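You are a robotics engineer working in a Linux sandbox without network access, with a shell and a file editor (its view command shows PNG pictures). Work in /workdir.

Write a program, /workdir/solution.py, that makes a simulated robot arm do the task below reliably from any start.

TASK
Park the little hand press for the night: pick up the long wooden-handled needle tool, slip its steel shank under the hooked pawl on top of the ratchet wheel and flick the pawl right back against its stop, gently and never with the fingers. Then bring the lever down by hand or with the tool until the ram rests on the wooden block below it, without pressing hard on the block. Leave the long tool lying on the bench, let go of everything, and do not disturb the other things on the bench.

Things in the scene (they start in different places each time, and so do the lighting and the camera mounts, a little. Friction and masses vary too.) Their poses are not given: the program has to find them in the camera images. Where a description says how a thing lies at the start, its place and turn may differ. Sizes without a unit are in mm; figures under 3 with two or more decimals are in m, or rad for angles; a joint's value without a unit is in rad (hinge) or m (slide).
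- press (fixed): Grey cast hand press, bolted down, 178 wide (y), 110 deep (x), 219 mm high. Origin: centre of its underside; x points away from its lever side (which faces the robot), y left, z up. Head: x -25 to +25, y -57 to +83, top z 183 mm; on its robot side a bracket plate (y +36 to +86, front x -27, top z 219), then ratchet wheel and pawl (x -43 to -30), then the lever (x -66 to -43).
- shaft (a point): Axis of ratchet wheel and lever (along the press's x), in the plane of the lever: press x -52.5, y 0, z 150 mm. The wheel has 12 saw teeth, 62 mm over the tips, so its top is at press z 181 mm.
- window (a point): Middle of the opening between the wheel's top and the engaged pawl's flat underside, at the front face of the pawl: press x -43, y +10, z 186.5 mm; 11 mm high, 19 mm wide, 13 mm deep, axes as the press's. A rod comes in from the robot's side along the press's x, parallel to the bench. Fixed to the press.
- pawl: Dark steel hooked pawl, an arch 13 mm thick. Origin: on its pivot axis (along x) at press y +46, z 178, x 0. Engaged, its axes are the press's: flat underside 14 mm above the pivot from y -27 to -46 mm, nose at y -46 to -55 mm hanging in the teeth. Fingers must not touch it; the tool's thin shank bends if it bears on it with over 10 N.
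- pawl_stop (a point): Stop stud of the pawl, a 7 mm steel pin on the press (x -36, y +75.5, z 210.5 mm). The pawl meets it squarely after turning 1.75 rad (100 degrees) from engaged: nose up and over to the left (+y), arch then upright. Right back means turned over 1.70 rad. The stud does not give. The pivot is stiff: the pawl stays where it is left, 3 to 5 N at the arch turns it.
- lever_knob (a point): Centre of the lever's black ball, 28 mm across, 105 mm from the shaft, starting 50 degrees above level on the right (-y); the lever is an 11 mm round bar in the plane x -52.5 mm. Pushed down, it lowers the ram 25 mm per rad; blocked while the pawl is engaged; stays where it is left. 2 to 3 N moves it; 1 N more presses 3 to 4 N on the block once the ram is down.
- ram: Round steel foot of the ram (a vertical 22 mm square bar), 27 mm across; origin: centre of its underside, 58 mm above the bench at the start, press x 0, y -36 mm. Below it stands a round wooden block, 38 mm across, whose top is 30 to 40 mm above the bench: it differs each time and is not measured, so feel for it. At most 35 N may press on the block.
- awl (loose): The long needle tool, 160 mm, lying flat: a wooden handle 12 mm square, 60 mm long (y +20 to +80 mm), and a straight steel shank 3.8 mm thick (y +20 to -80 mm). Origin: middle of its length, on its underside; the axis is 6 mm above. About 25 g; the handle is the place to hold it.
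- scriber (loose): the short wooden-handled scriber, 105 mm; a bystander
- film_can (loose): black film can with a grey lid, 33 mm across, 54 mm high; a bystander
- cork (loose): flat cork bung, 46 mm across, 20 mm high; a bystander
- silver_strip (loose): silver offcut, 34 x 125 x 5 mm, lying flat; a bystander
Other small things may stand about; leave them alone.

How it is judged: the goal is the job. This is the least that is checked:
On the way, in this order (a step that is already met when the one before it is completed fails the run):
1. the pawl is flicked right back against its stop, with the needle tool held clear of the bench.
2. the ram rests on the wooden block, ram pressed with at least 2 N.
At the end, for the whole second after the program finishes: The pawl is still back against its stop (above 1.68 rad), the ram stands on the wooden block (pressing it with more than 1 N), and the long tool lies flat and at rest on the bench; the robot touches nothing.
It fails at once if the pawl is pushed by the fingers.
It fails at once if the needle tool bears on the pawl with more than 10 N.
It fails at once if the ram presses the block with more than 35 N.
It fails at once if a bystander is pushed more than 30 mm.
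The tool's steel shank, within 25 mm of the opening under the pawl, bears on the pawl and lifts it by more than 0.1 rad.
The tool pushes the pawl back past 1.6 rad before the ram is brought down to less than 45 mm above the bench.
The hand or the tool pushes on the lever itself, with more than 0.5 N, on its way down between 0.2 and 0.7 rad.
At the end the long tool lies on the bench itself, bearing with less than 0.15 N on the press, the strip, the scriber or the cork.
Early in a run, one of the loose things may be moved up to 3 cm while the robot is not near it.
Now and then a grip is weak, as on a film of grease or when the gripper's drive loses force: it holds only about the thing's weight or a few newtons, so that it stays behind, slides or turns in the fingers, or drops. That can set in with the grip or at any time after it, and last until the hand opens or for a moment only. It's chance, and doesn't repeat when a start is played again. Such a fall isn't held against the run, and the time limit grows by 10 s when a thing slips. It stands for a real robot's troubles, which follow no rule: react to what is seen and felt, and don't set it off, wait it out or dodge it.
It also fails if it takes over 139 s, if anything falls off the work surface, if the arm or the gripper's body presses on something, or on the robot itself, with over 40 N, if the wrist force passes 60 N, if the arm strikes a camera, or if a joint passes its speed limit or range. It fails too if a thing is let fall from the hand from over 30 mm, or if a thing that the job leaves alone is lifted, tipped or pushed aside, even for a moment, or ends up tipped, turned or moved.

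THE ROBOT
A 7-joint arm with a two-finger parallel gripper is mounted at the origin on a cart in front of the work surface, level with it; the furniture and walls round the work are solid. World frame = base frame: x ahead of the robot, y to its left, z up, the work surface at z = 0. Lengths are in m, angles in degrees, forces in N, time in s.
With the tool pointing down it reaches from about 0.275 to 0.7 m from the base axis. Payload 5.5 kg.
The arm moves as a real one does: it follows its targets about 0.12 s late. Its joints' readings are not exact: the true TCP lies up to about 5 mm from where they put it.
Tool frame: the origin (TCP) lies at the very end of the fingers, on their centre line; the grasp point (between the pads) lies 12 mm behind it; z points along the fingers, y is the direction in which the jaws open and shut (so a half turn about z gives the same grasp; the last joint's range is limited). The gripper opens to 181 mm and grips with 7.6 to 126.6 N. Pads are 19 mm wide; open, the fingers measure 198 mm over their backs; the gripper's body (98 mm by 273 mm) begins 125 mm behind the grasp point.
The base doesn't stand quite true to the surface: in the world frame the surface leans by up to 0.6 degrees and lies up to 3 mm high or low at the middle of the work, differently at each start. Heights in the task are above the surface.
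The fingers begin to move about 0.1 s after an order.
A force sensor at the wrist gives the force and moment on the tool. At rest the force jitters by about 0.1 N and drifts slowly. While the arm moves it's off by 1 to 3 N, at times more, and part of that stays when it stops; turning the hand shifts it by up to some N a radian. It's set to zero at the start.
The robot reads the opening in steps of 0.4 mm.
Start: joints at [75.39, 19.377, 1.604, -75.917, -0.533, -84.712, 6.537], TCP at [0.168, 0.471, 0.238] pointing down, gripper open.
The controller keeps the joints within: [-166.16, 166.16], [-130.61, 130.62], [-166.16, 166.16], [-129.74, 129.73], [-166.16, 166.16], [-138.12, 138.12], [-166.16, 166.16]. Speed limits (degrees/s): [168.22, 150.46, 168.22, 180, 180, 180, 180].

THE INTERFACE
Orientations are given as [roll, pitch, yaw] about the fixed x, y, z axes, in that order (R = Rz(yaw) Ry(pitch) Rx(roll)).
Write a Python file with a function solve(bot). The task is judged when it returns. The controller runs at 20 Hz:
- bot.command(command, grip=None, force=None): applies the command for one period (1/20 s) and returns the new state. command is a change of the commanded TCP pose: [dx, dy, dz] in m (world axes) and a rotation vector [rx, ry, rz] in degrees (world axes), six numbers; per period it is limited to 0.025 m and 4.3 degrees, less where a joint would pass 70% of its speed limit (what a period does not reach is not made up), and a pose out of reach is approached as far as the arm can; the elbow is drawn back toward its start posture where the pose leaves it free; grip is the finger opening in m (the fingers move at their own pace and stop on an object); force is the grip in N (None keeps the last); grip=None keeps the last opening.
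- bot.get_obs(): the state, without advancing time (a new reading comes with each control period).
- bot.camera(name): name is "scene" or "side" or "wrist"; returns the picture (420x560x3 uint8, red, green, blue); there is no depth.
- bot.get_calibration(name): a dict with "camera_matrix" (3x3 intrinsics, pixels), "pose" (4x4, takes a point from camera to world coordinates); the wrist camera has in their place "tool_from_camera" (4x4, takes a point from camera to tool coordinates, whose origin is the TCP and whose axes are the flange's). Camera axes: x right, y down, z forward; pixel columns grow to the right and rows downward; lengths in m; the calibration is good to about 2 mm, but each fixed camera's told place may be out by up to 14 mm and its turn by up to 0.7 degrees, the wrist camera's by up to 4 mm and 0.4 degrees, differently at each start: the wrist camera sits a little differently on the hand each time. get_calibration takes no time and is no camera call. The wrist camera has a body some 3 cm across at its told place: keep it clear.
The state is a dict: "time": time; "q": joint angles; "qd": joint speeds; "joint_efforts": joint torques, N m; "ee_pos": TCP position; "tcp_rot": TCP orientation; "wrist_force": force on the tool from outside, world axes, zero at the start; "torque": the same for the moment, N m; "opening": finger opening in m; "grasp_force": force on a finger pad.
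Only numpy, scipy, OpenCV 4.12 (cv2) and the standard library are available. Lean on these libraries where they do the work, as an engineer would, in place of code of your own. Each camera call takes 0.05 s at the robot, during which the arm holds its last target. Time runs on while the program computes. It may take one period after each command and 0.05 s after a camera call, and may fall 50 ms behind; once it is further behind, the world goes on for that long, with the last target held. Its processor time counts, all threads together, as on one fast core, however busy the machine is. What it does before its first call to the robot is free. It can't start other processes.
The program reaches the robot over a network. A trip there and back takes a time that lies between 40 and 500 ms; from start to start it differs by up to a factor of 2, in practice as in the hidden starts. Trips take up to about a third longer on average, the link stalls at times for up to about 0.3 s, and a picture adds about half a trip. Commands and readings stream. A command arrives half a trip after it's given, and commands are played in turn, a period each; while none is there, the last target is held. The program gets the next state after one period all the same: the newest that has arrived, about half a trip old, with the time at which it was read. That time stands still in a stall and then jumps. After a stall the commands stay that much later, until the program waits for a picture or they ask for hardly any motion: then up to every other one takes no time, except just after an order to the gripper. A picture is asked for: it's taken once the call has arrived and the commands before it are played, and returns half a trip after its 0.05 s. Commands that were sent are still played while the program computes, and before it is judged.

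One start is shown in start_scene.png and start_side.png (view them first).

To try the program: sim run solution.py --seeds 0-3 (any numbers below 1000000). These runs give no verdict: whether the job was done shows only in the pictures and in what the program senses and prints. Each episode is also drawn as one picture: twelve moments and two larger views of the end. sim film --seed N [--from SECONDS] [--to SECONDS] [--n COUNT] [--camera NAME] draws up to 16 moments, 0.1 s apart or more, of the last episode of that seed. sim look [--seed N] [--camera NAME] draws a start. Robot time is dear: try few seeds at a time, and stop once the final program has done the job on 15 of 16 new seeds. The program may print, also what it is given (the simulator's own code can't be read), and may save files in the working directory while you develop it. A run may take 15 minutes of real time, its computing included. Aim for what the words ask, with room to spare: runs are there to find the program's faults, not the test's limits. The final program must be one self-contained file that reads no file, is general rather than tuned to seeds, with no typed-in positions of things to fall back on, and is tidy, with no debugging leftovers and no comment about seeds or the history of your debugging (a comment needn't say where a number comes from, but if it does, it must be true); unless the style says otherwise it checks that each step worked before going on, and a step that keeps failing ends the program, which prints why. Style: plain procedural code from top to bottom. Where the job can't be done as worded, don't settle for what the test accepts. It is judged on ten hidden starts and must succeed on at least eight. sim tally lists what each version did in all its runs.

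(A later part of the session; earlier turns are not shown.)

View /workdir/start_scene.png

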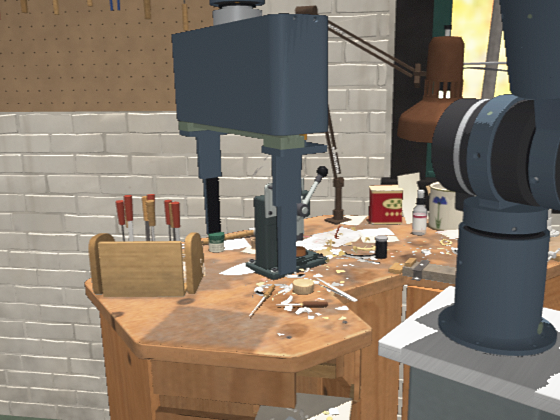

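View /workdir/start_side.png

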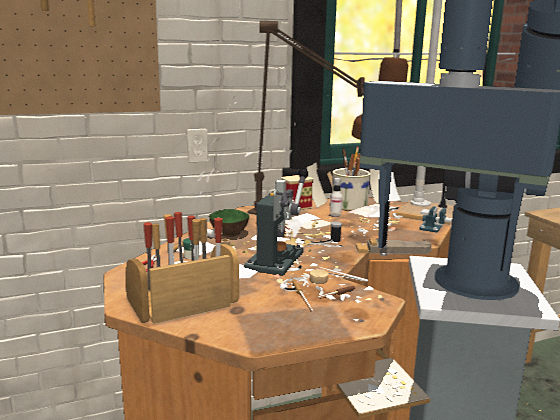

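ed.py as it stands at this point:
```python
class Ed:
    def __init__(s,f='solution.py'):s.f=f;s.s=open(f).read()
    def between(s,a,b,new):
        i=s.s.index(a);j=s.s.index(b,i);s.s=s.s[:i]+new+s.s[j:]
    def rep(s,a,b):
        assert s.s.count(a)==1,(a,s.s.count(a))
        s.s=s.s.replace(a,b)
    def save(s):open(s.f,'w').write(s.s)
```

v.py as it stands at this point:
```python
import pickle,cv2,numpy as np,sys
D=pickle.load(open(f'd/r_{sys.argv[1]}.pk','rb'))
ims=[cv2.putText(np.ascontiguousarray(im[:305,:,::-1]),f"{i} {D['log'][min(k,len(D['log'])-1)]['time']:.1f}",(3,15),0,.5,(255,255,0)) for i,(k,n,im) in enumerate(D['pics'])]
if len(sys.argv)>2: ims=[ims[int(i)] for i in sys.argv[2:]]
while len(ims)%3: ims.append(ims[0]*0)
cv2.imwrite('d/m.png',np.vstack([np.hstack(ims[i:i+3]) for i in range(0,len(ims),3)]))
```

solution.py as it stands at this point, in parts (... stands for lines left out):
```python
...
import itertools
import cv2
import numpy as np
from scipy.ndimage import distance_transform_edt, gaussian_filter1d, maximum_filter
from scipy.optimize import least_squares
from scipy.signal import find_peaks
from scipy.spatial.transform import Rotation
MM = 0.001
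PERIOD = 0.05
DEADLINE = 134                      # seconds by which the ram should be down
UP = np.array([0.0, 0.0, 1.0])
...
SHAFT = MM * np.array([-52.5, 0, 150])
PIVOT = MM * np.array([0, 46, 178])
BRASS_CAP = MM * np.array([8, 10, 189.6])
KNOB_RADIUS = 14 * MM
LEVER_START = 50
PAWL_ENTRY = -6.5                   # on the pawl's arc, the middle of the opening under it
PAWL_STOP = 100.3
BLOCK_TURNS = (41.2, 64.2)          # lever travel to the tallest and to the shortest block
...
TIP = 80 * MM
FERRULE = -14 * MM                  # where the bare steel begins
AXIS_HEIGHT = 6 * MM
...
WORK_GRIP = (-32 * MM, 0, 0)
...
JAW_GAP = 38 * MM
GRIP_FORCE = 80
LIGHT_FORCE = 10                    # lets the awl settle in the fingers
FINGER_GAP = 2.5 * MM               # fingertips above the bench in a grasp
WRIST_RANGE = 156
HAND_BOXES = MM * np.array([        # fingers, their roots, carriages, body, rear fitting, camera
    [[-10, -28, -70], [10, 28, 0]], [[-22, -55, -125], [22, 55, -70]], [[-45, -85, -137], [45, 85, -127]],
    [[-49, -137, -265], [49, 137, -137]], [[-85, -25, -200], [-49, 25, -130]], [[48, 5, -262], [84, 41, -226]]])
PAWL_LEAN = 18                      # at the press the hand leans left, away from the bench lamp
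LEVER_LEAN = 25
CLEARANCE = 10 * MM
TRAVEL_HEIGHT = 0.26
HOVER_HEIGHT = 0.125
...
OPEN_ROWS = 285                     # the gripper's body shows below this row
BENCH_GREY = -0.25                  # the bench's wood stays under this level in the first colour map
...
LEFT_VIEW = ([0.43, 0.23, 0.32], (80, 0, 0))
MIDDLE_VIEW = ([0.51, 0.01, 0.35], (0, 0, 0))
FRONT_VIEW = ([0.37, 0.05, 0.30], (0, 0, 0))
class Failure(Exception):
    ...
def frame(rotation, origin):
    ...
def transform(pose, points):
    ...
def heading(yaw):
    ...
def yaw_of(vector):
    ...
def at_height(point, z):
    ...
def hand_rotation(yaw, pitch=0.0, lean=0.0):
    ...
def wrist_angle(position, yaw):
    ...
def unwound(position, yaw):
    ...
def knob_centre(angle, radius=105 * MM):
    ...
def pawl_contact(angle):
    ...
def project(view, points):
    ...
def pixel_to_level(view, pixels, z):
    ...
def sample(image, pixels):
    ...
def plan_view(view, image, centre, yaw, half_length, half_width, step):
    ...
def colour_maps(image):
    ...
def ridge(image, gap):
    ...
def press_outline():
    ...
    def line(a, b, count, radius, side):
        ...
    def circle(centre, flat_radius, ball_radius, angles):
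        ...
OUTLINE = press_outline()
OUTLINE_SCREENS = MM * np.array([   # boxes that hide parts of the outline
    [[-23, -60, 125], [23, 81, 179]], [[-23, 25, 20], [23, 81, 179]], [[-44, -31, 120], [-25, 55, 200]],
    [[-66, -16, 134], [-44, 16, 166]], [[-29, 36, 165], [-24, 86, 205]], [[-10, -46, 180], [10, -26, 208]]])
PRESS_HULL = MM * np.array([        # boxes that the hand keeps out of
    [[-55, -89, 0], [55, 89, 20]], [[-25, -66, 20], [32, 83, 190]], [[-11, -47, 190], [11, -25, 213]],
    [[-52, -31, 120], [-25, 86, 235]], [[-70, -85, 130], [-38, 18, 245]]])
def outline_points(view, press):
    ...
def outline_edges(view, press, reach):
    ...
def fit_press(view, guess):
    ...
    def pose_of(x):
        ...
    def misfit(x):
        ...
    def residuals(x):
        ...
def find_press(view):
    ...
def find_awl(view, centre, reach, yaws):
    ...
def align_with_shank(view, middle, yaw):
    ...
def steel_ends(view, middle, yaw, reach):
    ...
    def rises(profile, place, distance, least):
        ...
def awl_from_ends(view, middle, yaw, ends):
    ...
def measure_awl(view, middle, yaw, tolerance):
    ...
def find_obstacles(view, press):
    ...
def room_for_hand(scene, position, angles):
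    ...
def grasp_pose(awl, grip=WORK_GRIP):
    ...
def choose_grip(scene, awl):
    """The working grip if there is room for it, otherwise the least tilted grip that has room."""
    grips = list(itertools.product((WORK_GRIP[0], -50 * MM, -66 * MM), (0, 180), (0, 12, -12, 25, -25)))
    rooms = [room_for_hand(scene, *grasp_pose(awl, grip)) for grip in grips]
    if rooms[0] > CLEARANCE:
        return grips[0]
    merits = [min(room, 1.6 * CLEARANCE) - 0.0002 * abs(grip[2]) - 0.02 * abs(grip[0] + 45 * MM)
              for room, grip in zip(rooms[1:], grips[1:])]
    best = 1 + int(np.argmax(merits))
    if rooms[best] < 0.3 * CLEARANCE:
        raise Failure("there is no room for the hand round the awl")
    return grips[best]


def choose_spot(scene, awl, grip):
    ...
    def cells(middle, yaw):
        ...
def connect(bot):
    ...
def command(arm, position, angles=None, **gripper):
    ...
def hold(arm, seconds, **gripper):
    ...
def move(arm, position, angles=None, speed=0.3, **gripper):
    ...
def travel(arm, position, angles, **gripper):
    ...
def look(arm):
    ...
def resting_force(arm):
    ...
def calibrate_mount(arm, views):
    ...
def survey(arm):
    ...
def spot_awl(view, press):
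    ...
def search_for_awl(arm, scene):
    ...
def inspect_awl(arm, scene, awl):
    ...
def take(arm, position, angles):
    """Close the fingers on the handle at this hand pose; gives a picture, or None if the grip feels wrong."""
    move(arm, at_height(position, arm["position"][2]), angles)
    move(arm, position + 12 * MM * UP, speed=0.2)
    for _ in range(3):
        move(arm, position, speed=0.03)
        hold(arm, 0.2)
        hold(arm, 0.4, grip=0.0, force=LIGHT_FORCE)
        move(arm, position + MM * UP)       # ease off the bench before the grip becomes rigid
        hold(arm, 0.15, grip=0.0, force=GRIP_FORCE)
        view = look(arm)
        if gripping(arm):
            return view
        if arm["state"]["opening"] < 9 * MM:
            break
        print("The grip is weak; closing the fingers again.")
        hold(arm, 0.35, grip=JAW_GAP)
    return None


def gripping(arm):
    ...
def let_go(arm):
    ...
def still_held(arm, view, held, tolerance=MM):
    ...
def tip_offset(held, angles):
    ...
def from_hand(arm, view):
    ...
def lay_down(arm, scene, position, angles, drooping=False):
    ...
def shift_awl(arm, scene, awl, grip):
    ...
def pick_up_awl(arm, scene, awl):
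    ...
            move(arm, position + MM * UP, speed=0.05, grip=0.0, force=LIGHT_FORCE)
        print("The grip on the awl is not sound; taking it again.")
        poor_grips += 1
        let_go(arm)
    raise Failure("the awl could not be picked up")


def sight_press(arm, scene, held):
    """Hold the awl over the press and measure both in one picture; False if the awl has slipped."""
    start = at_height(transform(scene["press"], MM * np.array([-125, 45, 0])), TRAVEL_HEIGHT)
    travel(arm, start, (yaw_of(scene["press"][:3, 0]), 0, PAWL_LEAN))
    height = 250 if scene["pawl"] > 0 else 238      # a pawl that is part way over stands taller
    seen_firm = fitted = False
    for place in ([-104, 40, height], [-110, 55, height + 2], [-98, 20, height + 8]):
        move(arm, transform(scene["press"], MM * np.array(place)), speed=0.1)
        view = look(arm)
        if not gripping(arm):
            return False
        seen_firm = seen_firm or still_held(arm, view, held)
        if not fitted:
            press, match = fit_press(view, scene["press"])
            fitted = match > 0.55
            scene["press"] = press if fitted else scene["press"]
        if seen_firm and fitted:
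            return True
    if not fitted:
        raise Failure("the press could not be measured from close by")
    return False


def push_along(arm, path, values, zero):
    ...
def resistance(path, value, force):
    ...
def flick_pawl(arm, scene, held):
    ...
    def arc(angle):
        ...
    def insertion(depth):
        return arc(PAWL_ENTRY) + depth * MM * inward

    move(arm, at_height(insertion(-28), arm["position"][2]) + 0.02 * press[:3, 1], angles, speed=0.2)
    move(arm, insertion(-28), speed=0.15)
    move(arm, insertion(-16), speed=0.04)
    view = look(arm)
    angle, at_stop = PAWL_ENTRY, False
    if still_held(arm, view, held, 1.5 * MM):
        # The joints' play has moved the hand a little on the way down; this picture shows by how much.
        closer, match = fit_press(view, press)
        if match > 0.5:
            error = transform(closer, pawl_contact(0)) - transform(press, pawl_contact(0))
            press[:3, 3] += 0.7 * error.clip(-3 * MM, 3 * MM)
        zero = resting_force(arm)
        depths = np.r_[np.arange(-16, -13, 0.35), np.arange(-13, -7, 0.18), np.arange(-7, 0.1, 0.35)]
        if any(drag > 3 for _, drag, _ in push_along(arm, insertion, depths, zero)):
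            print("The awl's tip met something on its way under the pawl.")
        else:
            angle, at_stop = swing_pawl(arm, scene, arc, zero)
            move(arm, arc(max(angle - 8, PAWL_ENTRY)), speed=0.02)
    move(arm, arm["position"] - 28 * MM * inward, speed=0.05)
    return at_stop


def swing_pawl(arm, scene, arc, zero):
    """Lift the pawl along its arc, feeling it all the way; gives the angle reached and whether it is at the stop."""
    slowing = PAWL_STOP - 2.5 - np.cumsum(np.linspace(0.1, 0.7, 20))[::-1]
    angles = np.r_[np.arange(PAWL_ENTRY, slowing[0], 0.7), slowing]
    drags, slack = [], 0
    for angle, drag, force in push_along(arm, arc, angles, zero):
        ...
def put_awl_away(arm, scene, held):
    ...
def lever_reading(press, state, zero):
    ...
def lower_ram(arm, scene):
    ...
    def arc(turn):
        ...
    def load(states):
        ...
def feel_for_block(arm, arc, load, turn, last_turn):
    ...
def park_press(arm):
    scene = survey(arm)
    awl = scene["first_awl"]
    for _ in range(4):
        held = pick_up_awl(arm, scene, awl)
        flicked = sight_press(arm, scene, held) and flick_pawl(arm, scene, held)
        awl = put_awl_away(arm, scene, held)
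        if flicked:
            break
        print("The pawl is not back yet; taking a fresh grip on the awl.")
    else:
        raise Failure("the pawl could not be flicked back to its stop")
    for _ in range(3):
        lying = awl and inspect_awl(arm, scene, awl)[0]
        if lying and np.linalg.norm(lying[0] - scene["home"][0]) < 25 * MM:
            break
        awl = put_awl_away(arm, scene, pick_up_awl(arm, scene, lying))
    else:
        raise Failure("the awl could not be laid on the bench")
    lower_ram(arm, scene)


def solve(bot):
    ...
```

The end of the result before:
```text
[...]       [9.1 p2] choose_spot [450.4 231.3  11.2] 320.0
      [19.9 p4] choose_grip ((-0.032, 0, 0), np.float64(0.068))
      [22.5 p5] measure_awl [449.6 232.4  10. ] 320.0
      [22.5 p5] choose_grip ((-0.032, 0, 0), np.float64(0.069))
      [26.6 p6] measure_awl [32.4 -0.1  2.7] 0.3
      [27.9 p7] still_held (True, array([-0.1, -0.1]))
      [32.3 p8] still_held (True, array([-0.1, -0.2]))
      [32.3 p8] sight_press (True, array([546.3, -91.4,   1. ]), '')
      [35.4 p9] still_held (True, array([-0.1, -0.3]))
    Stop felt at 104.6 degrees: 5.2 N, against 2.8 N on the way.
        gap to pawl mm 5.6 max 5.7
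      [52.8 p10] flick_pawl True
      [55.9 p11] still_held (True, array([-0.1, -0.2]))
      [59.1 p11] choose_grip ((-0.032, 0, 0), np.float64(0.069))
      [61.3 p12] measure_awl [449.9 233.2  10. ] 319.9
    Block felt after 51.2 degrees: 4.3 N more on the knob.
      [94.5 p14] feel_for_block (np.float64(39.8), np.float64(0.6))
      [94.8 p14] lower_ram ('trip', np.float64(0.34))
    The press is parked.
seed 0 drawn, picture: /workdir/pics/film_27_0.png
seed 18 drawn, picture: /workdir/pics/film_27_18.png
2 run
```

```bash
cd /workdir; python3 - <<'E'
from ed import Ed
e=Ed()
e.rep('''    move(arm, at_height(position, arm["position"][2]), angles)
    move(arm, position + 12''','''    if abs(angles[0] - arm["angles"][0]) > 40:
        travel(arm, at_height(position, HOVER_HEIGHT), angles)
    else:
        move(arm, at_height(position, arm["position"][2]), angles)
    move(arm, position + 12''')
e.rep('''    merits = [min(room, 1.6 * CLEARANCE) - 0.0002 * abs(grip[2]) - 0.02 * abs(grip[0] + 45 * MM)
              for room, grip in zip(rooms[1:], grips[1:])]
    best = 1 + int(np.argmax(merits))''','''    merits = [min(room, 1.6 * CLEARANCE) - 0.02 * abs(along + 45 * MM) - 1e-5 * turn - 2e-4 * abs(pitch)
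              for room, (along, turn, pitch) in zip(rooms, grips)]
    best = 1 + int(np.argmax(merits[1:]))''')
e.save()
E
cat > fA.py <<'E'
_c=_Bot.command;_S=dict(on=False,done=False)
def _cmd(s,c,**k):
    if not _S['done'] and s.log and 'swing_pawl' in s.log[-1]['fn']:
        _S['n']=_S.get('n',0)+1
        if _S['n']>35:_S.update(on=True,done=True);print('INJECT',s.log[-1]['time'])
    if _S['on'] and k.get('grip',0)>.02:_S['on']=False
    if _S['on']:k.update(grip=0,force=7.6)
    o=_c(s,c,**k)
    return dict(o,grasp_force=80.) if _S['on'] else o
_Bot.command=_cmd
E
cat > fB.py <<'E'
_c=_Bot.command;_S=dict(n=0)
def _cmd(s,c,**k):
    if _S['n'] or (s.log and 'sight_press' in s.log[-1]['fn'] and s.log[-1]['cp'][2]>.24 and s.log[-1]['cp'][1]<.14):
        _S['n']+=1
        if _S['n']==1:print('INJECT',s.log[-1]['time'])
        if _S['n']<8:k.update(grip=.018)
        if _S['n']==8:k.update(grip=0)
    return _c(s,c,**k)
_Bot.command=_cmd
E
cat solution.py wrap.py fA.py > devA.py; cat solution.py wrap.py fB.py > devB.py; sim run devA.py --seeds 9; sim run devB.py --seeds 4
```

```text
seed 9: stopped at 15.30 s: the force at the wrist passed 60 N (15.3 s, 0.95 s of it while the program computed)
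  peaks (forces smoothed over 0.04 s; joint_speed as a share of its limit): {'wrist_N': 79.84, 'joint_speed': 0.27}
  printed:
    id 12386
      [5.0 p1] find_press [576.3 -33.   -0.3] 5.2 q0.81
      [5.0 p1] spot_awl [427.3 175.7   5.7] 350.0
      [5.0 p1] choose_grip ((-0.032, 0, 0), np.float64(0.091))
      [9.1 p2] measure_awl [439.1 185.1   4.1] 349.3
      [9.1 p2] choose_grip ((-0.032, 0, 0), np.float64(0.085))
      [13.0 p3] measure_awl [32.6 -0.1  4.3] 0.0
      [14.4 p4] still_held (False, array([0., 0.]))
    The grip on the awl is not sound; taking it again.
seed 9 drawn, picture: /workdir/pics/film_28_9.png
1 run
seed 4: ran (96.02 s, 0.94 s of it while the program computed)
  peaks (forces smoothed over 0.04 s; joint_speed as a share of its limit): {'wrist_N': 15.59, 'joint_speed': 0.51}
  printed:
    id 25131
      [5.2 p1] find_press [521.8  -2.5   1.1] -28.7 q0.82
      [5.2 p1] spot_awl [433.3 177.6   7.1] 252.0
      [5.2 p1] choose_grip ((-0.032, 0, 0), np.float64(0.01))
      [9.9 p2] measure_awl None
      [11.5 p3] measure_awl None
      [13.6 p4] measure_awl None
      [13.6 p4] choose_grip ((-0.05, 0, -12), np.float64(0.008))
      [13.6 p4] choose_spot [430.1 271.    9.1] 20.0
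      [26.1 p6] choose_grip ((-0.032, 0, 0), np.float64(0.057))
      [28.7 p7] measure_awl [434.2 266.9   8.3] 16.6
      [28.7 p7] choose_grip ((-0.032, 0, 0), np.float64(0.052))
      [32.8 p8] measure_awl [33.2  0.   3.8] -0.0
      [34.2 p9] still_held (True, array([0., 0.]))
      [38.6 p10] still_held (True, array([0.3, 0. ]))
      [38.6 p10] sight_press (True, array([523.8,  -0.2,   0. ]), '')
      [41.9 p11] still_held (True, array([0.3, 0. ]))
    Stop felt at 105.1 degrees: 5.5 N, against 2.6 N on the way.
        gap to pawl mm 6.6 max 5.6
      [59.5 p12] flick_pawl True
      [62.4 p13] still_held (True, array([ 0. , -0.1]))
      [65.7 p13] choose_grip ((-0.032, 0, 0), np.float64(0.052))
      [67.9 p14] measure_awl [434.6 266.    9.5] 16.2
    Block felt after 46.5 degrees: 4.3 N more on the knob.
      [93.6 p16] feel_for_block (np.float64(39.3), np.float64(0.0))
      [94.0 p16] lower_ram ('trip', np.float64(0.38))
    The press is parked.
seed 4 drawn, picture: /workdir/pics/film_29_4.png
1 run
```

```bash
cd /workdir; python3 v.py 25131 0 2 3 4 5 6; python3 -c "
import numpy as np,pickle
np.set_printoptions(precision=2,suppress=True,linewidth=170)
for o in pickle.load(open('d/r_12386.pk','rb'))['log']:
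  if o['time']>11:print(round(o['time'],2),o['cp']*1000,o['ee_pos']*1000,o['wrist_force'],round(o['opening']*1000,1),round(o['grasp_force']),o['fn'][2:])
" | tail -60; sim film --seed 9 --from 14.2 --to 15.3 --n 6 --camera wrist
```

View /workdir/d/m.png

```text
11.06 [407.62 191.05   0.63] [408.96 192.07  12.98] [-3.4  -1.99  0.08] 38.0 0 ['command', 'hold']
11.11 [407.62 191.05   0.63] [409.01 192.11  11.9 ] [-3.27 -1.83  0.73] 38.0 0 ['command', 'hold']
11.15 [407.62 191.05   0.63] [408.83 191.99  10.63] [-3.66 -2.51  0.01] 38.0 0 ['command', 'hold']
11.2 [407.62 191.05   0.63] [408.5  191.73   8.84] [-3.24 -2.43 -0.25] 38.0 0 ['command', 'hold']
11.24 [407.62 191.05   0.63] [408.29 191.43   7.28] [-2.9  -2.53 -0.3 ] 38.0 0 ['command', 'hold']
11.29 [407.62 191.05   0.63] [408.06 191.21   5.44] [-3.4  -2.36 -0.03] 38.0 0 ['command', 'hold']
11.35 [407.62 191.05   0.63] [407.78 191.23   3.46] [-3.45 -2.28 -0.73] 38.0 0 ['command', 'hold']
11.4 [407.62 191.05   0.63] [407.56 191.25   2.09] [-3.19 -2.61 -0.49] 38.0 0 ['command', 'hold']
11.45 [407.62 191.05   0.63] [407.4  191.19   1.2 ] [-3.34 -2.51 -0.3 ] 38.0 0 ['command', 'hold']
11.5 [407.62 191.05   0.63] [407.36 191.19   0.78] [-3.41 -2.62 -0.26] 38.0 0 ['command', 'hold']
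11.54 [407.62 191.05   0.63] [407.44 191.25   0.72] [-3.24 -2.48 -0.  ] 38.0 0 ['command', 'hold']
11.59 [407.62 191.05   0.63] [407.48 191.34   0.71] [-3.44 -2.46 -0.18] 38.0 0 ['command', 'hold']
11.65 [407.62 191.05   0.67] [407.55 191.44   0.73] [-3.4  -2.48 -0.13] 38.0 0 ['command', 'move']
11.7 [407.62 191.05   0.84] [407.54 191.43   0.71] [-3.34 -2.54 -0.18] 34.4 0 ['command', 'move']
11.71 [407.62 191.05   1.13] [407.54 191.45   0.71] [-3.4  -2.47 -0.19] 33.4 0 ['command', 'move']
11.76 [407.62 191.05   1.41] [407.52 191.48   0.71] [-3.29 -2.41 -0.28] 24.5 0 ['command', 'move']
11.81 [407.62 191.05   1.58] [407.5  191.5    0.71] [-3.36 -2.45 -0.27] 14.2 0 ['command', 'move']
11.89 [407.62 191.05   1.63] [407.51 191.53   0.71] [-3.19 -2.63  0.56] 11.7 10 ['command', 'move']
11.93 [407.62 191.05   1.63] [407.5  191.55   0.71] [-3.22 -2.73  0.69] 11.7 10 ['command', 'hold']
11.97 [407.62 191.05   1.63] [407.51 191.55   0.71] [-3.19 -2.74  1.16] 11.7 10 ['command', 'hold']
12.05 [407.62 191.05   1.63] [407.45 191.57   0.68] [-3.07 -2.81  1.65] 11.7 10 ['command', 'hold']
12.1 [407.62 191.05   1.63] [407.45 191.59   0.69] [-2.96 -2.85  2.03] 11.7 10 ['command', 'hold']
12.12 [407.62 191.05   1.63] [407.44 191.62   0.69] [-2.95 -2.68  1.94] 11.7 10 ['command', 'hold']
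12.12 [407.62 191.05   1.63] [407.44 191.62   0.69] [-2.95 -2.68  1.94] 11.7 10 ['command', 'hold']
12.24 [407.62 191.05   1.63] [407.45 191.65   0.69] [-2.91 -2.87  2.42] 11.7 10 ['command', 'hold']
12.29 [407.62 191.05   1.63] [407.43 191.61   0.7 ] [-3.11 -2.95  2.72] 11.0 80 ['command', 'hold']
12.35 [407.62 191.05   1.63] [407.45 191.62   0.7 ] [-3.03 -3.04  2.81] 11.0 80 ['command', 'hold']
12.4 [407.62 191.05   1.63] [407.44 191.53   0.7 ] [-3.46 -1.96  0.4 ] 11.0 80 ['command', 'hold']
13.04 [407.62 191.05   1.63] [406.42 190.5    0.95] [-3.47 -2.58 -0.43] 11.0 80 ['command', 'hold']
13.09 [407.62 191.05   2.15] [406.37 190.47   0.95] [-3.33 -2.6  -0.48] 11.0 80 ['command', 'move']
13.15 [407.62 191.05   4.05] [406.43 190.52   1.09] [-3.64 -2.64 -0.31] 11.0 80 ['command', 'move']
13.2 [407.62 191.05   7.33] [406.53 190.57   1.25] [-3.6  -2.79 -0.2 ] 11.0 80 ['command', 'move']
13.22 [407.62 191.05  11.13] [406.57 190.64   1.35] [-3.44 -2.95 -0.43] 11.0 80 ['command', 'move']
13.23 [407.62 191.05  14.93] [406.59 190.6    1.36] [-3.47 -2.9  -0.39] 11.0 80 ['command', 'move']
13.28 [407.62 191.05  18.2 ] [406.66 190.68   1.51] [-3.31 -2.7  -0.29] 11.0 80 ['command', 'move']
13.37 [407.62 191.05  20.1 ] [406.7  190.69   1.6 ] [-3.58 -2.67 -0.45] 11.0 80 ['command', 'move']
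13.42 [407.62 191.05  20.63] [406.72 190.72   1.62] [-3.44 -2.66 -0.51] 11.0 80 ['command', 'move']
13.47 [407.62 191.05  20.63] [406.69 190.71   1.63] [-3.92 -2.86 -0.88] 11.0 80 ['command', 'hold']
13.52 [407.62 191.05  20.63] [406.87 190.86   1.93] [-3.19 -2.56 -0.79] 11.0 80 ['command', 'hold']
13.57 [407.62 191.05  20.63] [406.81 191.     3.05] [-3.52 -1.93 -1.72] 11.0 80 ['command', 'hold']
13.62 [407.62 191.05  20.63] [406.55 190.98   5.07] [-3.2  -1.98 -1.39] 11.0 80 ['command', 'hold']
13.62 [407.62 191.05  20.63] [406.55 190.98   5.07] [-3.2  -1.98 -1.39] 11.0 80 ['command', 'hold']
13.73 [407.62 191.05  20.63] [406.81 191.59  12.62] [-3.09 -2.22 -0.61] 11.0 80 ['command', 'hold']
13.73 [407.62 191.05  20.63] [406.81 191.59  12.62] [-3.09 -2.22 -0.61] 11.0 80 ['command', 'hold']
14.43 [407.62 191.05  20.63] [408.42 191.81  22.24] [-3.13 -2.38 -0.65] 12.1 3 ['command', 'hold']
14.49 [407.62 191.05  20.3 ] [408.39 191.75  22.18] [-3.26 -2.38 -0.67] 11.7 3 ['command', 'move']
14.54 [407.62 191.05  19.11] [408.33 191.67  22.01] [-2.91 -2.22 -0.59] 11.0 3 ['command', 'move']
14.59 [407.62 191.05  17.06] [408.21 191.55  21.77] [-3.15 -2.49 -0.12] 5.3 0 ['command', 'move']
14.64 [407.62 191.05  14.69] [408.11 191.47  21.55] [-3.09 -2.38 -0.13] 1.8 0 ['command', 'move']
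14.68 [407.62 191.05  12.31] [408.03 191.41  21.41] [-3.25 -2.39 -0.3 ] 1.1 0 ['command', 'move']
14.72 [407.62 191.05   9.94] [407.93 191.35  21.26] [-3.31 -2.32 -0.28] 0.4 0 ['command', 'move']
14.78 [407.62 191.05   7.56] [407.91 191.31  21.19] [-3.21 -2.37 -0.14] 0.4 0 ['command', 'move']
14.83 [407.62 191.05   5.19] [407.9  191.29  21.16] [-3.36 -2.46 -0.11] 0.4 0 ['command', 'move']
14.87 [407.62 191.05   3.14] [407.87 191.27  21.14] [-3.21 -2.38 -0.09] 0.4 0 ['command', 'move']
14.92 [407.62 191.05   1.96] [407.85 191.26  21.08] [-3.16 -2.26  0.01] 0.4 0 ['command', 'move']
14.98 [407.62 191.05   1.63] [407.63 191.07  20.66] [-2.94 -2.02  0.18] 0.4 0 ['command', 'move']
15.03 [407.62 191.05   1.63] [407.73 191.03  19.83] [-3.66 -2.27  0.17] 0.4 0 ['command', 'hold']
15.07 [407.62 191.05   1.63] [408.75 191.54  18.99] [-3.65 -1.43 -0.38] 0.4 0 ['command', 'hold']
picture: /workdir/pics/part_1_9.png
```

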